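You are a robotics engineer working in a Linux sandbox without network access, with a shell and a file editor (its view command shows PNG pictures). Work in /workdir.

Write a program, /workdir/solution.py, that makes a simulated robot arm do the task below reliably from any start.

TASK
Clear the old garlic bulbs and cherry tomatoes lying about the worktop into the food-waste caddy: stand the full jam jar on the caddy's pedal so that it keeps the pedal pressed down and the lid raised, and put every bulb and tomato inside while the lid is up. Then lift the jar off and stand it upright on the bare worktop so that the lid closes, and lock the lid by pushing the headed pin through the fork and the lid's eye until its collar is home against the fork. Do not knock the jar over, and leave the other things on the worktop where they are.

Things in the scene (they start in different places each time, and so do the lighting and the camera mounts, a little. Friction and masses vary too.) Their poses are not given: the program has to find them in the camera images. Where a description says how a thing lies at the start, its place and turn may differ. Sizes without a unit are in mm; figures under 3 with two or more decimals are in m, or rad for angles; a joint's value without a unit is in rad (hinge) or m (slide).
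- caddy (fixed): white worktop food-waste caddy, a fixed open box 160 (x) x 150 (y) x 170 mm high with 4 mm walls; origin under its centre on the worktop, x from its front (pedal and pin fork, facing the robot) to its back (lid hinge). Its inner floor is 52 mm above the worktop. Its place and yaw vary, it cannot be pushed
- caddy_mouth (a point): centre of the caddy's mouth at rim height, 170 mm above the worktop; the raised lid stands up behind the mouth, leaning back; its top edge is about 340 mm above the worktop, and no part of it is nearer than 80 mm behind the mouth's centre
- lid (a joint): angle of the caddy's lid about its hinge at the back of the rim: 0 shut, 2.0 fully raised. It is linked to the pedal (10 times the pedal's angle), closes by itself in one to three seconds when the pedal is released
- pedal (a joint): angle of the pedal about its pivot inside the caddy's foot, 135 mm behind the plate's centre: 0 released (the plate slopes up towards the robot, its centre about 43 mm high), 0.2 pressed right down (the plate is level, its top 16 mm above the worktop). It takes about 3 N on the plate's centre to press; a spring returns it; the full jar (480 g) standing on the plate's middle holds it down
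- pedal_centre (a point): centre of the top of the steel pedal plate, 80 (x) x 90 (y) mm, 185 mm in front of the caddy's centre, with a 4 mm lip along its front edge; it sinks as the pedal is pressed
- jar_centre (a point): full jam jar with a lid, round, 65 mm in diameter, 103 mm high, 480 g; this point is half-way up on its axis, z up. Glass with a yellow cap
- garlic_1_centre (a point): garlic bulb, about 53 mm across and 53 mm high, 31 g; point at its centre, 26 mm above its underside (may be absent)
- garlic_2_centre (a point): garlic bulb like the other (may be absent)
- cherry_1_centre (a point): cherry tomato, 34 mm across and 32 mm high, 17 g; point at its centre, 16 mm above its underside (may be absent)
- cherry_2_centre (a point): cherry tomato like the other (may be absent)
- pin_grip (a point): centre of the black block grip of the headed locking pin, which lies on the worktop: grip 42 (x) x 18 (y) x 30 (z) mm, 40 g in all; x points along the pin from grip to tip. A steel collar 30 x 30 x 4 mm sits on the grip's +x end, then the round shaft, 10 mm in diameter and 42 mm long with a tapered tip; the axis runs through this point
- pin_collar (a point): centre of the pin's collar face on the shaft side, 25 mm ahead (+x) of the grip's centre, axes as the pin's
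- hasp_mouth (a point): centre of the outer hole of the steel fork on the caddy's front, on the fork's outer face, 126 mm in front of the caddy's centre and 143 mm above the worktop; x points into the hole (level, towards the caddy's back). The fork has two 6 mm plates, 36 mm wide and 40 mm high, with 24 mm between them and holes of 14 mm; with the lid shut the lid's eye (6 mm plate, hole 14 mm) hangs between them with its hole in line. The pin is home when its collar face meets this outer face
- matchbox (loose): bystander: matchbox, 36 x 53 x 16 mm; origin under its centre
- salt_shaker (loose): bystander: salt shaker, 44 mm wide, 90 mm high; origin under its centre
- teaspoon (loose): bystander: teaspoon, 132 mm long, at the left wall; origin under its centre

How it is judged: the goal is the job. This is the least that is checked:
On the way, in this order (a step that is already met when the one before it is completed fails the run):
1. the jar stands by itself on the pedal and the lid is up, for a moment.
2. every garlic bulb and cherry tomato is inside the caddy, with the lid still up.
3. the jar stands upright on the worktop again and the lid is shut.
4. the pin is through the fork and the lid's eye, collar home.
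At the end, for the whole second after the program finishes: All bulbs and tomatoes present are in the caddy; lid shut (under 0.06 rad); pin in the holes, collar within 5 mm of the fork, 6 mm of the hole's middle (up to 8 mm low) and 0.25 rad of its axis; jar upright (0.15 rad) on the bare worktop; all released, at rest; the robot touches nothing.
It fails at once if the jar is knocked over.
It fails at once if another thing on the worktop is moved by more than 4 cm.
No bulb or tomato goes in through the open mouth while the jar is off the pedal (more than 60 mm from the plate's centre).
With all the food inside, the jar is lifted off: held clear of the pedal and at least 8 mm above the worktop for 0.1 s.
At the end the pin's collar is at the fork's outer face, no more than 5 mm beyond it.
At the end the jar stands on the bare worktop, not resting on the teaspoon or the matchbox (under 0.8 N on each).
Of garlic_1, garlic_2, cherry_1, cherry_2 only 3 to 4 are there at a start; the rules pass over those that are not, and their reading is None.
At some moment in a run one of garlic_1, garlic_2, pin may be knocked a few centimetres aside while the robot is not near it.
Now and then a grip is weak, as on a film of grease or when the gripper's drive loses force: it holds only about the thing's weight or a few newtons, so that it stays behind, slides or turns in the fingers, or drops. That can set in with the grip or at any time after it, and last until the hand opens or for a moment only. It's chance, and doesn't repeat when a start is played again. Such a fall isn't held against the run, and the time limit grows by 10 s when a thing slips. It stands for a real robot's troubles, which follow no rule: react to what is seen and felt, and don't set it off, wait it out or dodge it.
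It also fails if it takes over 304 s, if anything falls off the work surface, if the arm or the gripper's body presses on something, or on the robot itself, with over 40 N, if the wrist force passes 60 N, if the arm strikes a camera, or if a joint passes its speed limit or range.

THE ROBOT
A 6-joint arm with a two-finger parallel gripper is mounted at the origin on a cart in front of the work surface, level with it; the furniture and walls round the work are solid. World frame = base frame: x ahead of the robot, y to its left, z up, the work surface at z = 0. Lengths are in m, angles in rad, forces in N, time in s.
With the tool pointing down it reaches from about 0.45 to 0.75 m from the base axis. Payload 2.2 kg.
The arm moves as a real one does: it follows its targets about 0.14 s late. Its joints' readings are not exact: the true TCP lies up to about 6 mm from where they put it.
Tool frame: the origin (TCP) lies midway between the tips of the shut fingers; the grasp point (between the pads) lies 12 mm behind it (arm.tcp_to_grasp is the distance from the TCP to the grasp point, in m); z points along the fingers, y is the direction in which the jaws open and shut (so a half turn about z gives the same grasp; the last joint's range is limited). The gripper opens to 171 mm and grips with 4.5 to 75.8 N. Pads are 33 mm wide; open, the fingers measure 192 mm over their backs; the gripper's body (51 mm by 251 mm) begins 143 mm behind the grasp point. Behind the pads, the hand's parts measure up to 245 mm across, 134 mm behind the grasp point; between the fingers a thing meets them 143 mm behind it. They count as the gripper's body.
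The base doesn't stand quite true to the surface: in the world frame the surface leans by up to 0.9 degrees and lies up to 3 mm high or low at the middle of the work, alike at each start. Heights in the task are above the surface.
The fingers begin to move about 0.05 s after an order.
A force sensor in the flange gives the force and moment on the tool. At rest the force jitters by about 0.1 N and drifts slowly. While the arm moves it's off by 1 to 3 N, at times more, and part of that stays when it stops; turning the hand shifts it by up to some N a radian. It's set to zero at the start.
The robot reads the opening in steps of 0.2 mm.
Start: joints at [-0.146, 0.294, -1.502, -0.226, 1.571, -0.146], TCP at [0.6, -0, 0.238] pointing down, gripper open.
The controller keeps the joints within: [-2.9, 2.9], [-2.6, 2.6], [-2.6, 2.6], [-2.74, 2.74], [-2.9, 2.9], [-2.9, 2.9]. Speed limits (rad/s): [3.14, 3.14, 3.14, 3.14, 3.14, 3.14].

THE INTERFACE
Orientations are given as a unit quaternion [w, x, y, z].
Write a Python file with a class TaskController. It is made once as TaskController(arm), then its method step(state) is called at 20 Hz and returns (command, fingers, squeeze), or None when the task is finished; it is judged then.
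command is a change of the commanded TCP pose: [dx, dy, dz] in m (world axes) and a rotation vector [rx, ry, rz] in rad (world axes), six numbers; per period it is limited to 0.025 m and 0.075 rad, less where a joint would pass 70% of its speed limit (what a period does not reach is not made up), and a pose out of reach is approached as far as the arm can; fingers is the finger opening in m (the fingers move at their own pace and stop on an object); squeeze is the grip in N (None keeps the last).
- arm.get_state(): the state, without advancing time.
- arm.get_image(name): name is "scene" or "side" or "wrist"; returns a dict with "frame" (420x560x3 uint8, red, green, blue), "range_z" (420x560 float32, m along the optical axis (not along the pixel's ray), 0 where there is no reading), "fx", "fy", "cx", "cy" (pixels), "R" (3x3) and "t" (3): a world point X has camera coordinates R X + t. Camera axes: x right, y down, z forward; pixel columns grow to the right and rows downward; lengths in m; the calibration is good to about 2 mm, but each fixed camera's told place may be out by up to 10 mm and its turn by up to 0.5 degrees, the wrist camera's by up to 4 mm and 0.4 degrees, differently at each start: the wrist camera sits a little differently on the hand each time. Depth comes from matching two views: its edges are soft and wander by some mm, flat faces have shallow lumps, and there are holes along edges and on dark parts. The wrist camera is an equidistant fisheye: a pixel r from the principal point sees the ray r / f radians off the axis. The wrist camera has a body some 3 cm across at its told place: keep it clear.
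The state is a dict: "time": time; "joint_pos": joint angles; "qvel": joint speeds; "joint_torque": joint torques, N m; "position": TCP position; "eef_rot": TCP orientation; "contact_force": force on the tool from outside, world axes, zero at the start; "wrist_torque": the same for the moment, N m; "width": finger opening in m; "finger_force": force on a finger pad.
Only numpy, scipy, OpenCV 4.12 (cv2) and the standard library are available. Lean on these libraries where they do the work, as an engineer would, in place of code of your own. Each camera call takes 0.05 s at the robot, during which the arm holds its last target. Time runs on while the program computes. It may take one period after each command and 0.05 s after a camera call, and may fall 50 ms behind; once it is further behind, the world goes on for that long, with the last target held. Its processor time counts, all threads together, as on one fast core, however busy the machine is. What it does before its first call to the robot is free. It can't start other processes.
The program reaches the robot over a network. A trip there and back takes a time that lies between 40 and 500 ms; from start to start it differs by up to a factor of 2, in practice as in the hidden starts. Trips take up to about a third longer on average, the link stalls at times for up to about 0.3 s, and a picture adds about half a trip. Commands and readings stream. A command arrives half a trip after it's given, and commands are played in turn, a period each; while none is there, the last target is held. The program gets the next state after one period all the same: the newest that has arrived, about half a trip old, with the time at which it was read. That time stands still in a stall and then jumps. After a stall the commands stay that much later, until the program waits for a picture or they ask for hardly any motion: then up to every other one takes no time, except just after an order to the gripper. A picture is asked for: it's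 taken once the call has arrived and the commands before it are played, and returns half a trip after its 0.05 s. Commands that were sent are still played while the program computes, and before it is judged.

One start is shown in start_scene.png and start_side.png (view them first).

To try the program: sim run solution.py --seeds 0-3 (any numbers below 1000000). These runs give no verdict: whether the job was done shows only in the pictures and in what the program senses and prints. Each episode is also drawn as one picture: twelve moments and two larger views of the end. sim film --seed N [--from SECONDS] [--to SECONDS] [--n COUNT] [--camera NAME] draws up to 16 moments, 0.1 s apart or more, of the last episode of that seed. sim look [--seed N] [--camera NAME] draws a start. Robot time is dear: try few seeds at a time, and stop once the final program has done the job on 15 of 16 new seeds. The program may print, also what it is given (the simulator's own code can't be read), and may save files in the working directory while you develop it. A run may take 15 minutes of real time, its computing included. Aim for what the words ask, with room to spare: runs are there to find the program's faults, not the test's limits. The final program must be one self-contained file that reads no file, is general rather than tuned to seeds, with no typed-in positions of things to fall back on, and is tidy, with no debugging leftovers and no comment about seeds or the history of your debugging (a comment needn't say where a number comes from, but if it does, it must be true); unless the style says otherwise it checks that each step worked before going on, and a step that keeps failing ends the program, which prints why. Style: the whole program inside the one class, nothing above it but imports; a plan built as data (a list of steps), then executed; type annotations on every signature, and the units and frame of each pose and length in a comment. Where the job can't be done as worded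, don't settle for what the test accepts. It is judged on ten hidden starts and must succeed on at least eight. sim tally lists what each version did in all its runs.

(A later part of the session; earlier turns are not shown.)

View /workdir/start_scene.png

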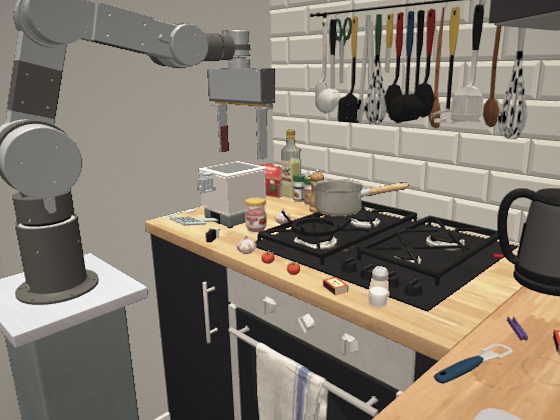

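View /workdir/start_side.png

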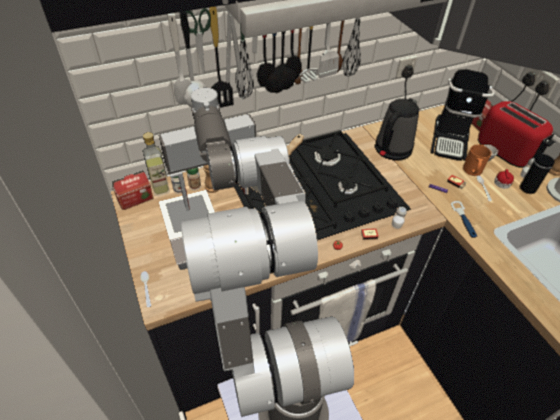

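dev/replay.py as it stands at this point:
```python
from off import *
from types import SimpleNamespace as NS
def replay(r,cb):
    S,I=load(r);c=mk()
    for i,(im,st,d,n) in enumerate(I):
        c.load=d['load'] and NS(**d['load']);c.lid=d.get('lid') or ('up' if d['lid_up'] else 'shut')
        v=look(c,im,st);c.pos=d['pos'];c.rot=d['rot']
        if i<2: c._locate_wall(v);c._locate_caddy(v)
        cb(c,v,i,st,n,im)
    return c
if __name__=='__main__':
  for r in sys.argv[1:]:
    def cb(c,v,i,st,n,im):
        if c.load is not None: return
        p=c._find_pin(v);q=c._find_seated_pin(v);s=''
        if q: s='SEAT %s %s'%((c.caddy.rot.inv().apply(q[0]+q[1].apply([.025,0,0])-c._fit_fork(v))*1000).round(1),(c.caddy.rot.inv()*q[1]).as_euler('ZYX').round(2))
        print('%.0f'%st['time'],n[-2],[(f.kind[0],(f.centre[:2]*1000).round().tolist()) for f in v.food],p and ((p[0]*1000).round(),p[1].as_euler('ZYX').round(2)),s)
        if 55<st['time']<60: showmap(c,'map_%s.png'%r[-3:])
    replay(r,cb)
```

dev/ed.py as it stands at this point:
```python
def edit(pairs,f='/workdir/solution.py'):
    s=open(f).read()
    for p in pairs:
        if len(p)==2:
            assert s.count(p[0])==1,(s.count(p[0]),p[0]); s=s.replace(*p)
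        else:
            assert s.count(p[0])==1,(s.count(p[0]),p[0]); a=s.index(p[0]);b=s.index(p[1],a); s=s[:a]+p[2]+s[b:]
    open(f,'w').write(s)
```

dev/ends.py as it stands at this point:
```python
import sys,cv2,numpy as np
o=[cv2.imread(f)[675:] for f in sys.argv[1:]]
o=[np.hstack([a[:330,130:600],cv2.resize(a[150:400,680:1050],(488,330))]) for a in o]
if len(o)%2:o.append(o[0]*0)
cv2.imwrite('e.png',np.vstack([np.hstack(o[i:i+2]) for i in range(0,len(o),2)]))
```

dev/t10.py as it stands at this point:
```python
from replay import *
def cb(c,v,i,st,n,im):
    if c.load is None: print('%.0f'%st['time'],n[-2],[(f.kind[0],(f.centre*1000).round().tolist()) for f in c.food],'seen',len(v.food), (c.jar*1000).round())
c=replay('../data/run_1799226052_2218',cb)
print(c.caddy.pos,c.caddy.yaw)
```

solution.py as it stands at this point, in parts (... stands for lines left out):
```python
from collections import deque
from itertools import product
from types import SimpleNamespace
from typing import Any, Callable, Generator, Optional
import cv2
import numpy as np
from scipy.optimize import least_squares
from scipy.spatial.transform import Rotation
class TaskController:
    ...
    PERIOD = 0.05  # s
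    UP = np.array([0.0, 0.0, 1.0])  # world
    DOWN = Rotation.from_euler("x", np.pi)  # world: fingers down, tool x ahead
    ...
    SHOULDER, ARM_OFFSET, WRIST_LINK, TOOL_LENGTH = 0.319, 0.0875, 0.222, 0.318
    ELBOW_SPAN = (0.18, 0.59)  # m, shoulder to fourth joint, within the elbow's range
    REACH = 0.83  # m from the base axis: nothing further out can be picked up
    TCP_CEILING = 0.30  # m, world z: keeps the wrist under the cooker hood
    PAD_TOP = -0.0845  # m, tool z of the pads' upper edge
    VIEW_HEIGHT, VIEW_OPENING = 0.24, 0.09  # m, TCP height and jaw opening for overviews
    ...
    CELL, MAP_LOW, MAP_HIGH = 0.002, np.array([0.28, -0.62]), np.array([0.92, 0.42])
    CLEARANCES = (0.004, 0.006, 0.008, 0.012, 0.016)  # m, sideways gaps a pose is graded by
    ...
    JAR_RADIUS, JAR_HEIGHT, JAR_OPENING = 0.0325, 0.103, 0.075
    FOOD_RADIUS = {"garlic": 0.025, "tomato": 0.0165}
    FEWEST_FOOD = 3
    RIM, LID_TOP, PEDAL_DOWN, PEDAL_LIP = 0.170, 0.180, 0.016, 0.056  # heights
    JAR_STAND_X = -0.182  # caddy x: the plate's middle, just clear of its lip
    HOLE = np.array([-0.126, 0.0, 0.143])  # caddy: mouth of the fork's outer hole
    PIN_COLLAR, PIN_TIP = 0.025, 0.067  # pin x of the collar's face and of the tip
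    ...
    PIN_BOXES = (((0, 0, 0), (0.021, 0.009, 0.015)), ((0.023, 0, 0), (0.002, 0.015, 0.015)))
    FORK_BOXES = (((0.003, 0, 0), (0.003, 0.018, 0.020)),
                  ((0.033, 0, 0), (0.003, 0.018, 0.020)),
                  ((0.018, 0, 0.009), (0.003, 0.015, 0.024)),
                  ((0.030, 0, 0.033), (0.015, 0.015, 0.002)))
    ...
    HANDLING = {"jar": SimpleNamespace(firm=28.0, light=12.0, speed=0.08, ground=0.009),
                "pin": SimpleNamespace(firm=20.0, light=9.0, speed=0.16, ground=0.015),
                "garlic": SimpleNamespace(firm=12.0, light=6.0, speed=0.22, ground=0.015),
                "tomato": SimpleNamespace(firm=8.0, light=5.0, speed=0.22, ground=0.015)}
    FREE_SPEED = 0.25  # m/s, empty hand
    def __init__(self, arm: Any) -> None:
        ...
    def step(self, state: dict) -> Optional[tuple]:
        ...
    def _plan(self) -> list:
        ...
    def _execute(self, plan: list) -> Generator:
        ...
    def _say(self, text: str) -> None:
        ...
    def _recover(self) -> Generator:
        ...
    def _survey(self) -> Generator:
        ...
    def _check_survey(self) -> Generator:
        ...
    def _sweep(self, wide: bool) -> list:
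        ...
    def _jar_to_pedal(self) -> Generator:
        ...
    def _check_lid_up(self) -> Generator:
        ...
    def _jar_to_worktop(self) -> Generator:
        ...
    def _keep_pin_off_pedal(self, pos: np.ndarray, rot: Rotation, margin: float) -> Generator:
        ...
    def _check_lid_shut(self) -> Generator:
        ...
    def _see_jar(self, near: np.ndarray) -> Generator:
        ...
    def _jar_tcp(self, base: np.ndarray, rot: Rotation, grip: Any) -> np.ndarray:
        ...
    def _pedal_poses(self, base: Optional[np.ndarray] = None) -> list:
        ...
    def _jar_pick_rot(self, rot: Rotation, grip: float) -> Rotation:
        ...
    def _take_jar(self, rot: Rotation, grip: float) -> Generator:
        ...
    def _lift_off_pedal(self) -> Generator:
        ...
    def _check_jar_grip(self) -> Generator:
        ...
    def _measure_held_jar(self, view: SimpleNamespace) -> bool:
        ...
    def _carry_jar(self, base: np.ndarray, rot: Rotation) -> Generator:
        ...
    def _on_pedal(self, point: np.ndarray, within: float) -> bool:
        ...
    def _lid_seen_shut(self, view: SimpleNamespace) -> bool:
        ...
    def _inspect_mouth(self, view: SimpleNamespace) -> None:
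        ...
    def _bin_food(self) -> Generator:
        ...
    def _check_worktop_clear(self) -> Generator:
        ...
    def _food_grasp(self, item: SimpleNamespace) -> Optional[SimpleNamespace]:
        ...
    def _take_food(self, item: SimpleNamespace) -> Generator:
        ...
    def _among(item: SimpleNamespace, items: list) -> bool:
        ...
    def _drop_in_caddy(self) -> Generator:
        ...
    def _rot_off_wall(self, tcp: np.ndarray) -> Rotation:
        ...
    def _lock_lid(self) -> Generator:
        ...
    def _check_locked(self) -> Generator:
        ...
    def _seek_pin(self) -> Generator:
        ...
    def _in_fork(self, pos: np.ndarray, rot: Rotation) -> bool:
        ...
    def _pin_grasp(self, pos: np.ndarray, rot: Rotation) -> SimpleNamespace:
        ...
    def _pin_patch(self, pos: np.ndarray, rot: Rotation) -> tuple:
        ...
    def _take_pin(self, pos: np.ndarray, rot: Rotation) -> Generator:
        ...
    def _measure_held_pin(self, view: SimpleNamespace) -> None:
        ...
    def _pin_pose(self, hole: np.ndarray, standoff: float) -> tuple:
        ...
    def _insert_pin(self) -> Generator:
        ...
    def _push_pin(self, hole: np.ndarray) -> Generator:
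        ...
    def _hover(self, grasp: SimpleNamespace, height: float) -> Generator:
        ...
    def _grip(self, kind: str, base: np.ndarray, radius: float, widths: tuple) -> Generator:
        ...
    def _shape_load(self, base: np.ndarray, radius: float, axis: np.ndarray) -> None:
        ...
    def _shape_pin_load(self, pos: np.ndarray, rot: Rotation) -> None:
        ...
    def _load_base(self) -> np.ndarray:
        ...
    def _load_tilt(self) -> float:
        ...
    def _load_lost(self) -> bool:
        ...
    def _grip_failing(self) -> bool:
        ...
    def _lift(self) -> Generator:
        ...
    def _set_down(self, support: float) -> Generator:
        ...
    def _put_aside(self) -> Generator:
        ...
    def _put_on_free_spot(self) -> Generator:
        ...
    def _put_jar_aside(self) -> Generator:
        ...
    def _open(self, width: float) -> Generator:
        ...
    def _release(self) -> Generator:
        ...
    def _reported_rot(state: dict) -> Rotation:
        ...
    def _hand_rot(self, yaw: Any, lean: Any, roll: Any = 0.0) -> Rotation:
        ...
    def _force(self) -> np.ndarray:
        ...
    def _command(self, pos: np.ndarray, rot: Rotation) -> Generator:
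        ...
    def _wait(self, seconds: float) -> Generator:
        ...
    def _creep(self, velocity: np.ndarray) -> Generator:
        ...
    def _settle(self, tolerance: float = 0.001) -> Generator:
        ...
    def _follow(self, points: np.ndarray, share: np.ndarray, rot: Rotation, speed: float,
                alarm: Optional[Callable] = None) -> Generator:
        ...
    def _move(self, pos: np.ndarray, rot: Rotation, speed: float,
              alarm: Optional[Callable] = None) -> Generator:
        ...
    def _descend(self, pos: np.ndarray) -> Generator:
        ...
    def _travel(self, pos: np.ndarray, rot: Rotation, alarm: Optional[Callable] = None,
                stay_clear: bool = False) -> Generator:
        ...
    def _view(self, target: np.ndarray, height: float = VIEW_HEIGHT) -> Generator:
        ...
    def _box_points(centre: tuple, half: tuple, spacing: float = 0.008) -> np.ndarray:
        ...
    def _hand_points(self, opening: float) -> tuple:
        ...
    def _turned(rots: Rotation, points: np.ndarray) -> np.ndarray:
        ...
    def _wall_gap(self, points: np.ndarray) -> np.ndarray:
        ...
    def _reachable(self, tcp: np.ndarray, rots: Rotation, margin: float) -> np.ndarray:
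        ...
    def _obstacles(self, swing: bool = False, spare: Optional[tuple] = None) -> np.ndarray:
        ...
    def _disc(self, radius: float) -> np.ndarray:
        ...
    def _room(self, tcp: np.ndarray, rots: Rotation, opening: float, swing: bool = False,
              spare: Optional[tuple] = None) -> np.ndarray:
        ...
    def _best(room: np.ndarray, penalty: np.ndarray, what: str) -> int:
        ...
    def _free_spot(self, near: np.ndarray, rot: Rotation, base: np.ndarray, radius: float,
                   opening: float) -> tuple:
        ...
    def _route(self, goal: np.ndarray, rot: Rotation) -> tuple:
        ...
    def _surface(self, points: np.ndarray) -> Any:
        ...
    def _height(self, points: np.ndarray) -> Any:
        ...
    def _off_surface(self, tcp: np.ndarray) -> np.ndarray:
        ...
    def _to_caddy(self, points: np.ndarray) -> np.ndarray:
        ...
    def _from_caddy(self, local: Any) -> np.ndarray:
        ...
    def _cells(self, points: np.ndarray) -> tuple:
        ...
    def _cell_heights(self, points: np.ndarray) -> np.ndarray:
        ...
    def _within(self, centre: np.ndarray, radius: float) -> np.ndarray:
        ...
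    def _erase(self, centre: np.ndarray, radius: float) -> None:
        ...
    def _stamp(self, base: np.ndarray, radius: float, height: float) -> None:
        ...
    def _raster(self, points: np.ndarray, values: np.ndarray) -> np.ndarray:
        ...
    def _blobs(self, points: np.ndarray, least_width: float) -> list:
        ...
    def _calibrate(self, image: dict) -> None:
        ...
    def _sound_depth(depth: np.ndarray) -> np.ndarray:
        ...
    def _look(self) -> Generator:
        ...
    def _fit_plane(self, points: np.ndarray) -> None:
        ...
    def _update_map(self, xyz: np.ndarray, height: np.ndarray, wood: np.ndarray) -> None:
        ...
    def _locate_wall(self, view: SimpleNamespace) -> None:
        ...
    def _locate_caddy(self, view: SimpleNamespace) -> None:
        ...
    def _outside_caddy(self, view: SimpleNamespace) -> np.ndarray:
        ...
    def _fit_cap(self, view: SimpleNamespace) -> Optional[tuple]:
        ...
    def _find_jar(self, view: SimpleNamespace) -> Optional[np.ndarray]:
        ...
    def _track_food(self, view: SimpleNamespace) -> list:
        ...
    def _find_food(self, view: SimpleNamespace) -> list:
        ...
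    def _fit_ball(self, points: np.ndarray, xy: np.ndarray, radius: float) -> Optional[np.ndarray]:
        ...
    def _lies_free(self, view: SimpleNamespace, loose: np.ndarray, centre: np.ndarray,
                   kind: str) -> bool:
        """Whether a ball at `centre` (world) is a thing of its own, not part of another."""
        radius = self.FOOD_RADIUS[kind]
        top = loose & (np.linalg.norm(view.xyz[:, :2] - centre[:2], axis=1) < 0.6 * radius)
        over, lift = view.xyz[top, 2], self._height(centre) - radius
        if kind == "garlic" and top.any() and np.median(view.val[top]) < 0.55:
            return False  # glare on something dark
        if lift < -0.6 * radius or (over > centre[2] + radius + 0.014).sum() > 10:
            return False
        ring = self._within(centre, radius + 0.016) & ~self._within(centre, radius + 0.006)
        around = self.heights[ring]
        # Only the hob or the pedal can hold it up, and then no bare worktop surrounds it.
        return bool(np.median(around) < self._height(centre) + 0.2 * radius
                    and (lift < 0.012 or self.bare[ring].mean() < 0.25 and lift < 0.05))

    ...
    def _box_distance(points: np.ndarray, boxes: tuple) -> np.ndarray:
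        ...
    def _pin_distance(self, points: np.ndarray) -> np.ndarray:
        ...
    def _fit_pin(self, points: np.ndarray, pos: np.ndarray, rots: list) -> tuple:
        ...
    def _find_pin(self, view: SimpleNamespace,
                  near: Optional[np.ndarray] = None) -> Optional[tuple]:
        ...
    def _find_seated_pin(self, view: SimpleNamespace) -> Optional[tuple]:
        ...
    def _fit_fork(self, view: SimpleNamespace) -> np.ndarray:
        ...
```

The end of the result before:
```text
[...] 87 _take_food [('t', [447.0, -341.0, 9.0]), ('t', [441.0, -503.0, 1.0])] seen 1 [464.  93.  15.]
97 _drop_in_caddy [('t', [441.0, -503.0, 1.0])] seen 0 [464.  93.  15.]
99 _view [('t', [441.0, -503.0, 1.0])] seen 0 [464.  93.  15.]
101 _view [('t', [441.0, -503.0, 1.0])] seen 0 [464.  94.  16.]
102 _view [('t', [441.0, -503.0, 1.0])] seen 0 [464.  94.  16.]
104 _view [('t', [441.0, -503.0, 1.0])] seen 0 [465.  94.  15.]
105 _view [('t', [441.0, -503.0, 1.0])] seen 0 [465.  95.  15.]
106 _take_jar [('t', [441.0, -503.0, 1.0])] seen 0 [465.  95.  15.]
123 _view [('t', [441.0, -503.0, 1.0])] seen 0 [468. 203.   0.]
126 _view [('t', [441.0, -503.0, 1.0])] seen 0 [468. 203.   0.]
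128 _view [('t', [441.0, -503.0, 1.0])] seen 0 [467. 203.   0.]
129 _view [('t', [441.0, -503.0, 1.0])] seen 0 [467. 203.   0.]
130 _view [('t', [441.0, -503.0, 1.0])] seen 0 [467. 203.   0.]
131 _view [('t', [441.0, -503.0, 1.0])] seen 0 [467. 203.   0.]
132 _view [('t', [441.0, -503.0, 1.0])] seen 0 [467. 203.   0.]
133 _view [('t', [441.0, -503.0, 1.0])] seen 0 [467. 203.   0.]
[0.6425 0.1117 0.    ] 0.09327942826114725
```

```bash
cd /workdir/dev && cat > t10.py <<'E'
from replay import *
def cb(c,v,i,st,n,im):
    if 72<st['time']<74.5 and c.load is None:
        p=np.array([.441,-.503,.001])
        m=np.linalg.norm(v.xyz-p,axis=1)<.022
        print(m.sum(),np.percentile(v.hue[m],[10,50,90]),np.percentile(v.sat[m],[10,50,90]),np.percentile(v.val[m],[10,50,90]),np.percentile(v.height[m],[10,50,90,100]),c._height(p))
        for f in v.food:
            m=np.linalg.norm(v.xyz-f.centre,axis=1)<.022
            print(f.kind,m.sum(),np.percentile(v.hue[m],[10,50,90]),np.percentile(v.sat[m],[10,50,90]),np.percentile(v.height[m],[10,50,90,100]),c._height(f.centre))
        q=im['R']@p+im['t'];a=np.arctan2(np.hypot(*q[:2]),q[2]);u=q[:2]/np.hypot(*q[:2])*a*im['fx']+[im['cx'],im['cy']]
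        f=im['frame'][...,::-1].copy();cv2.circle(f,tuple(u.astype(int)),18,(0,255,0),1)
        cv2.imwrite('../p.png',cv2.resize(f,None,fx=2,fy=2))
c=replay('../data/run_1799226052_2218',cb)
E
python3 t10.py
```

View /workdir/p.png

```text
581 [ 4. 22. 28.] [0.149  0.2941 0.6941] [0.9795 1.0041 1.0369] [0.0152 0.0166 0.0175 0.0191] 0.0062737440071675985
garlic 1 [9. 9. 9.] [0.2 0.2 0.2] [0.0257 0.0257 0.0257 0.0257] 0.018303715020703423
tomato 575 [ 4. 23. 28.] [0.149  0.2902 0.6941] [0.0153 0.0166 0.0175 0.0191] 0.0066096191738304255
tomato 782 [ 5.  5. 25.] [0.4675 0.6667 0.6824] [0.0189 0.0245 0.0264 0.0302] 0.012133816775215966
```

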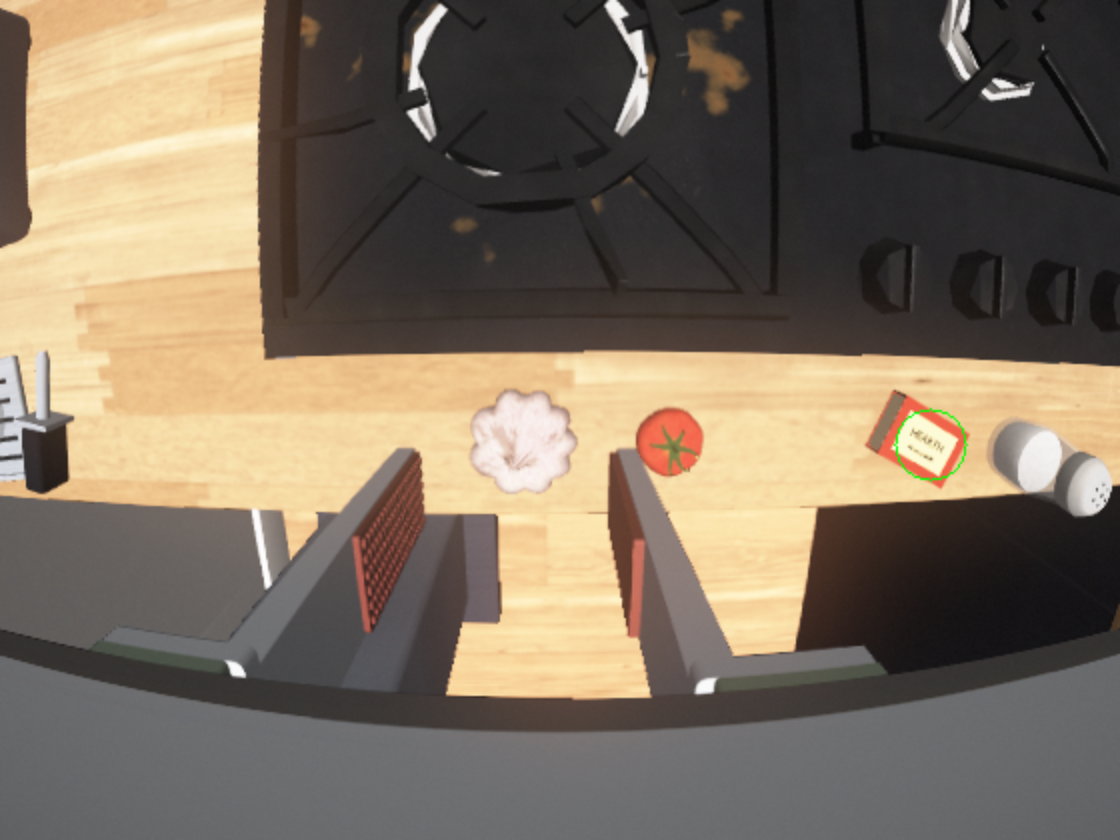

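```bash
cd /workdir/dev && cat > t11.py <<'E'
from replay import *
import re
runs=sorted({re.match(r'(.*run_\d+_\d+)',f).group(1) for f in glob.glob('../data/run_*')})
A=[]
k=int(sys.argv[1])
for r in runs[k::4]:
    def cb(c,v,i,st,n,im):
        if c.load is not None: return
        for f in v.food:
            m=np.linalg.norm(v.xyz[:,:2]-f.centre[:2],axis=1)<.6*f.radius
            red=((v.hue[m]<13)|(v.hue[m]>168))&(v.sat[m]>.47)
            print(f.kind,r[-8:],'%.0f'%st['time'],*(f.centre[:2]*1000).round(),m.sum(),'%.1f'%(1000*np.median(v.height[m]) if m.any() else -1),'%.1f'%(1000*c._height(f.centre)),'%.2f'%(red.mean() if m.any() else -1))
    try: replay(r,cb)
    except Exception as e: print('ERR',r,e,file=sys.stderr)
E
for k in 0 1 2 3; do OMP_NUM_THREADS=1 python3 t11.py $k > /tmp/f$k.txt & done; wait; cat /tmp/f?.txt > /tmp/f.txt; for k in tomato garlic; do grep -c $k /tmp/f.txt; grep $k /tmp/f.txt | sort -k7 -n | head -12; done
```

```text
403
tomato 052_2218 73 441.0 -503.0 175 16.7 6.6 0.10
tomato 593_1845 60 440.0 -422.0 43 24.7 10.8 0.67
tomato 593_1845 74 440.0 -422.0 37 24.7 11.0 0.68
tomato 593_1845 47 440.0 -422.0 42 25.0 11.3 0.67
tomato 773_2435 42 448.0 -341.0 51 25.0 11.3 0.63
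tomato 902_2022 11 439.0 -421.0 43 25.0 12.2 0.58
tomato 052_2218 58 442.0 -120.0 90 25.1 11.7 0.64
tomato 131_1720 42 449.0 -418.0 35 25.1 11.5 0.57
tomato 580_1666 3 431.0 -407.0 34 25.1 11.4 0.65
tomato 773_2435 10 447.0 -340.0 65 25.1 11.8 0.63
tomato 902_2022 70 440.0 -423.0 40 25.1 11.7 0.68
tomato 902_2022 82 467.0 -190.0 242 25.1 11.5 0.53
379
garlic 593_1849 35 447.0 -385.0 56 37.8 16.5 0.00
garlic 386_2600 3 450.0 -385.0 115 39.4 17.3 0.00
garlic 389_2192 33 448.0 -371.0 103 39.6 17.6 0.00
garlic 593_1849 3 446.0 -385.0 117 39.6 17.2 0.00
garlic 886_1698 29 454.0 -368.0 126 39.6 17.9 0.00
garlic 044_2043 50 448.0 -386.0 217 39.7 17.8 0.00
garlic 386_2600 11 451.0 -386.0 137 39.9 17.6 0.00
garlic 386_2600 11 460.0 -317.0 164 39.9 17.3 0.00
garlic 386_2600 33 460.0 -316.0 147 39.9 17.9 0.00
garlic 386_2600 46 461.0 -316.0 127 39.9 17.7 0.00
garlic 389_2192 12 448.0 -372.0 130 39.9 17.9 0.00
garlic 389_2192 33 451.0 -280.0 143 39.9 17.7 0.00
```

```bash
cd /workdir/dev && python3 - <<'E'
from ed import edit
edit([("""        if kind == "garlic" and top.any() and np.median(view.val[top]) < 0.55:
""","""        if not top.any() or np.median(view.height[top]) < 1.27 * radius:
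            return False  # too flat, like the red matchbox
        if kind == "garlic" and np.median(view.val[top]) < 0.55:
""")])
E
grep -n "too flat" -B5 -A6 ../solution.py; for k in 0 1 2 3; do OMP_NUM_THREADS=1 python3 t11.py $k > /tmp/f$k.txt & done; wait; cat /tmp/f?.txt > /tmp/f.txt; for k in tomato garlic; do grep -c $k /tmp/f.txt; grep $k /tmp/f.txt | sort -k7 -n | sed -n '1,2p;$p'; done; cd ..; sim run solution.py --seeds 301
```

```text
1403-        """Whether a ball at `centre` (world) is a thing of its own, not part of another."""
1404-        radius = self.FOOD_RADIUS[kind]
1405-        top = loose & (np.linalg.norm(view.xyz[:, :2] - centre[:2], axis=1) < 0.6 * radius)
1406-        over, lift = view.xyz[top, 2], self._height(centre) - radius
1407-        if not top.any() or np.median(view.height[top]) < 1.27 * radius:
1408:            return False  # too flat, like the red matchbox
1409-        if kind == "garlic" and np.median(view.val[top]) < 0.55:
1410-            return False  # glare on something dark
1411-        if lift < -0.6 * radius or (over > centre[2] + radius + 0.014).sum() > 10:
1412-            return False
1413-        ring = self._within(centre, radius + 0.016) & ~self._within(centre, radius + 0.006)
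1414-        around = self.heights[ring]
402
tomato 593_1845 60 440.0 -422.0 43 24.7 10.8 0.67
tomato 593_1845 74 440.0 -422.0 37 24.7 11.0 0.68
tomato 131_1720 42 445.0 -321.0 53 26.4 12.9 0.62
379
garlic 593_1849 35 447.0 -385.0 56 37.8 16.5 0.00
garlic 386_2600 3 450.0 -385.0 115 39.4 17.3 0.00
garlic 902_2022 96 518.0 72.0 368 44.2 21.2 0.00
seed 301: ran (139.75 s, 3.67 s of it while the program computed)
  peaks (forces smoothed over 0.04 s; joint_speed as a share of its limit): {'wrist_N': 9.49, 'joint_speed': 0.29}
  printed:
    [  11.1 s] found ['garlic', 'garlic', 'tomato', 'tomato']
    [  11.1 s] done: survey the worktop
    [  31.2 s] done: stand the jar on the pedal
    [  95.9 s] done: bin the food
    [ 115.7 s] done: stand the jar on the worktop
    [ 137.8 s] the collar's centre is 1.3 mm from the fork
    [ 137.8 s] done: pin the lid
seed 301 drawn, picture: /workdir/pics/film_28_301.png
1 run
```

```bash
cd /workdir && cp solution.py dev/v2.py && sim run solution.py --seeds 400-403 && python3 dev/ends.py pics/film_*_40[0-3].png
```

View /workdir/e.png

```text
seed 400: ran (135.95 s, 1.7 s of it while the program computed)
  peaks (forces smoothed over 0.04 s; joint_speed as a share of its limit): {'wrist_N': 9.75, 'joint_speed': 0.32}
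  printed:
    [  11.2 s] found ['garlic', 'garlic', 'tomato', 'tomato']
    [  11.2 s] done: survey the worktop
    [  22.7 s] stand the jar on the pedal, try 1: the jar slid in the fingers
    [  31.1 s] done: stand the jar on the pedal
    [  91.5 s] done: bin the food
    [ 112.3 s] done: stand the jar on the worktop
    [ 134.0 s] the collar's centre is -1.5 mm from the fork
    [ 134.0 s] done: pin the lid
seed 401: ran (126.87 s, 3.47 s of it while the program computed)
  peaks (forces smoothed over 0.04 s; joint_speed as a share of its limit): {'wrist_N': 11.35, 'joint_speed': 0.3}
  printed:
    [  11.5 s] found ['garlic', 'tomato', 'tomato']
    [  11.5 s] done: survey the worktop
    [  33.4 s] done: stand the jar on the pedal
    [  81.3 s] done: bin the food
    [ 102.3 s] done: stand the jar on the worktop
    [ 124.9 s] the collar's centre is 2.5 mm from the fork
    [ 124.9 s] done: pin the lid
seed 402: ran (147.76 s, 3.32 s of it while the program computed)
  peaks (forces smoothed over 0.04 s; joint_speed as a share of its limit): {'wrist_N': 10.42, 'joint_speed': 0.27}
  printed:
    [  12.0 s] found ['garlic', 'garlic', 'tomato', 'tomato']
    [  12.0 s] done: survey the worktop
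    [  33.8 s] done: stand the jar on the pedal
    [ 100.0 s] done: bin the food
    [ 123.3 s] done: stand the jar on the worktop
    [ 145.7 s] the collar's centre is 2.4 mm from the fork
    [ 145.7 s] done: pin the lid
seed 403: ran (158.26 s, 3.51 s of it while the program computed)
  peaks (forces smoothed over 0.04 s; joint_speed as a share of its limit): {'wrist_N': 11.36, 'joint_speed': 0.34}
  printed:
    [  12.0 s] found ['garlic', 'garlic', 'tomato', 'tomato', 'garlic']
    [  12.1 s] done: survey the worktop
    [  34.6 s] done: stand the jar on the pedal
    [ 109.5 s] WARNING: 4 of 5 were let go in the caddy; the rest fell in, fell off the worktop or lie out of sight
    [ 109.5 s] done: bin the food
    [ 133.3 s] done: stand the jar on the worktop
    [ 156.3 s] the collar's centre is 1.8 mm from the fork
    [ 156.3 s] done: pin the lid
seed 400 drawn, picture: /workdir/pics/film_32_400.png
seed 401 drawn, picture: /workdir/pics/film_32_401.png
seed 402 drawn, picture: /workdir/pics/film_32_402.png
seed 403 drawn, picture: /workdir/pics/film_32_403.png
4 run
```

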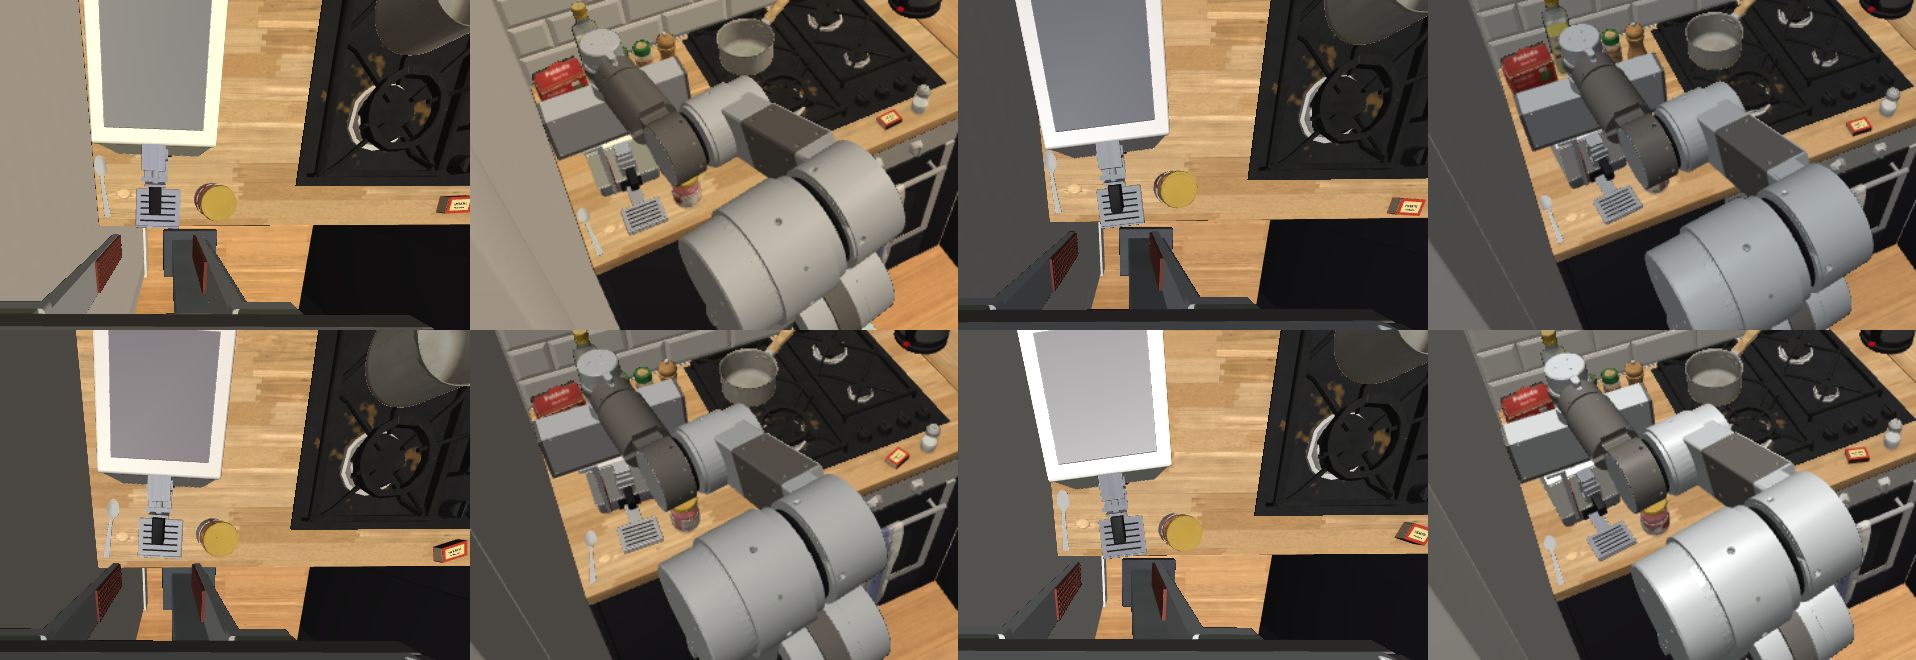

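View /workdir/pics/film_32_403.png

```bash
cd /workdir && sim film --seed 403 --from 0 --to 13 --n 12 --camera wrist; sim film --seed 400 --from 19 --to 31 --n 12 --camera side
```

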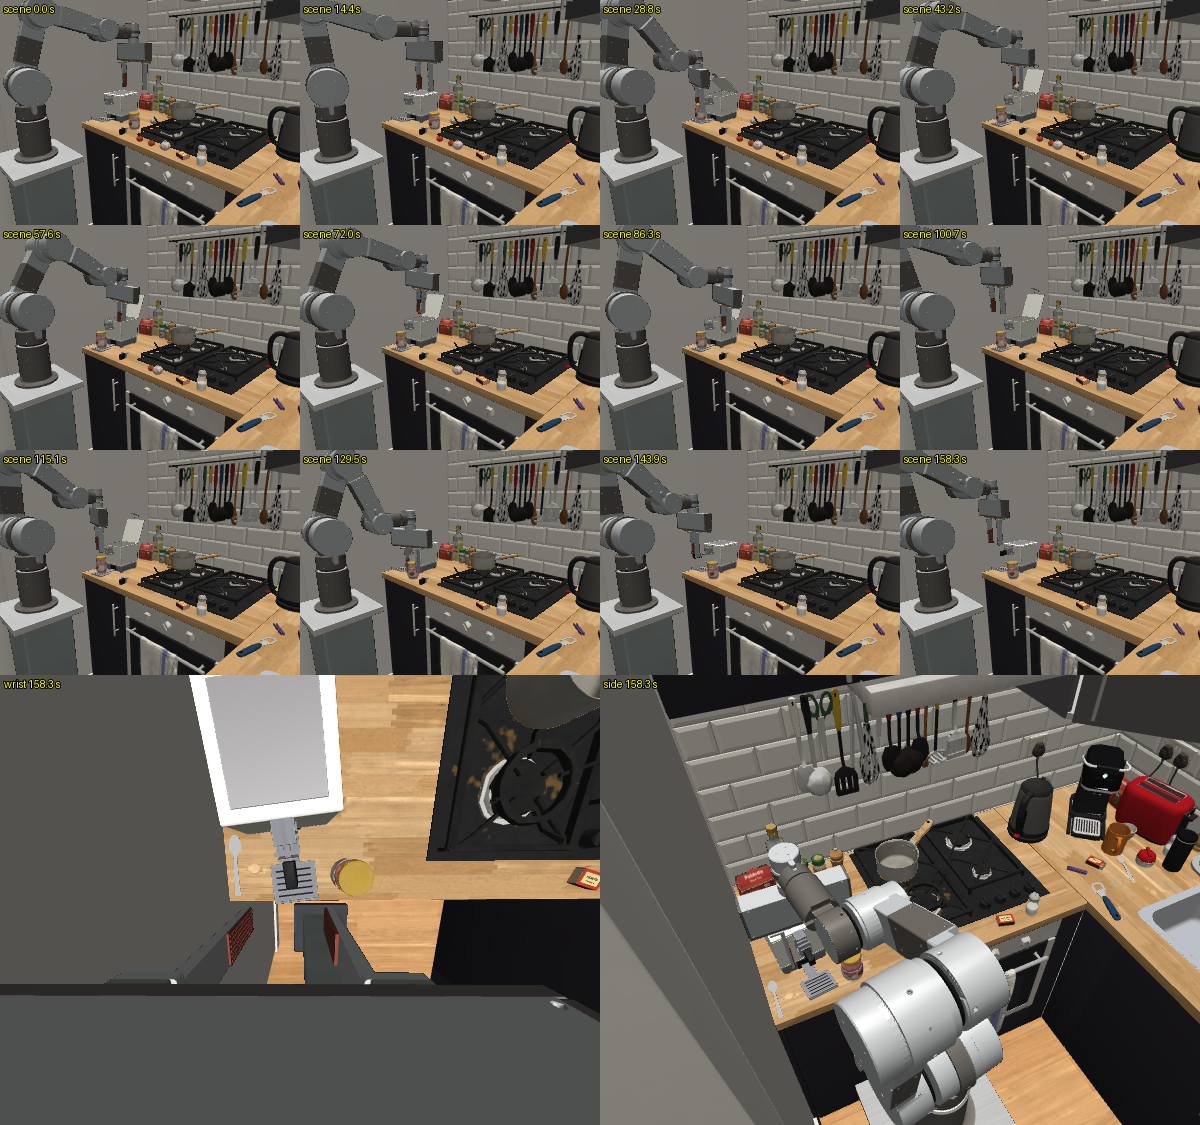

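```text
picture: /workdir/pics/part_2_403.png
picture: /workdir/pics/part_3_400.png
```

View /workdir/pics/part_2_403.png

View /workdir/pics/part_3_400.png

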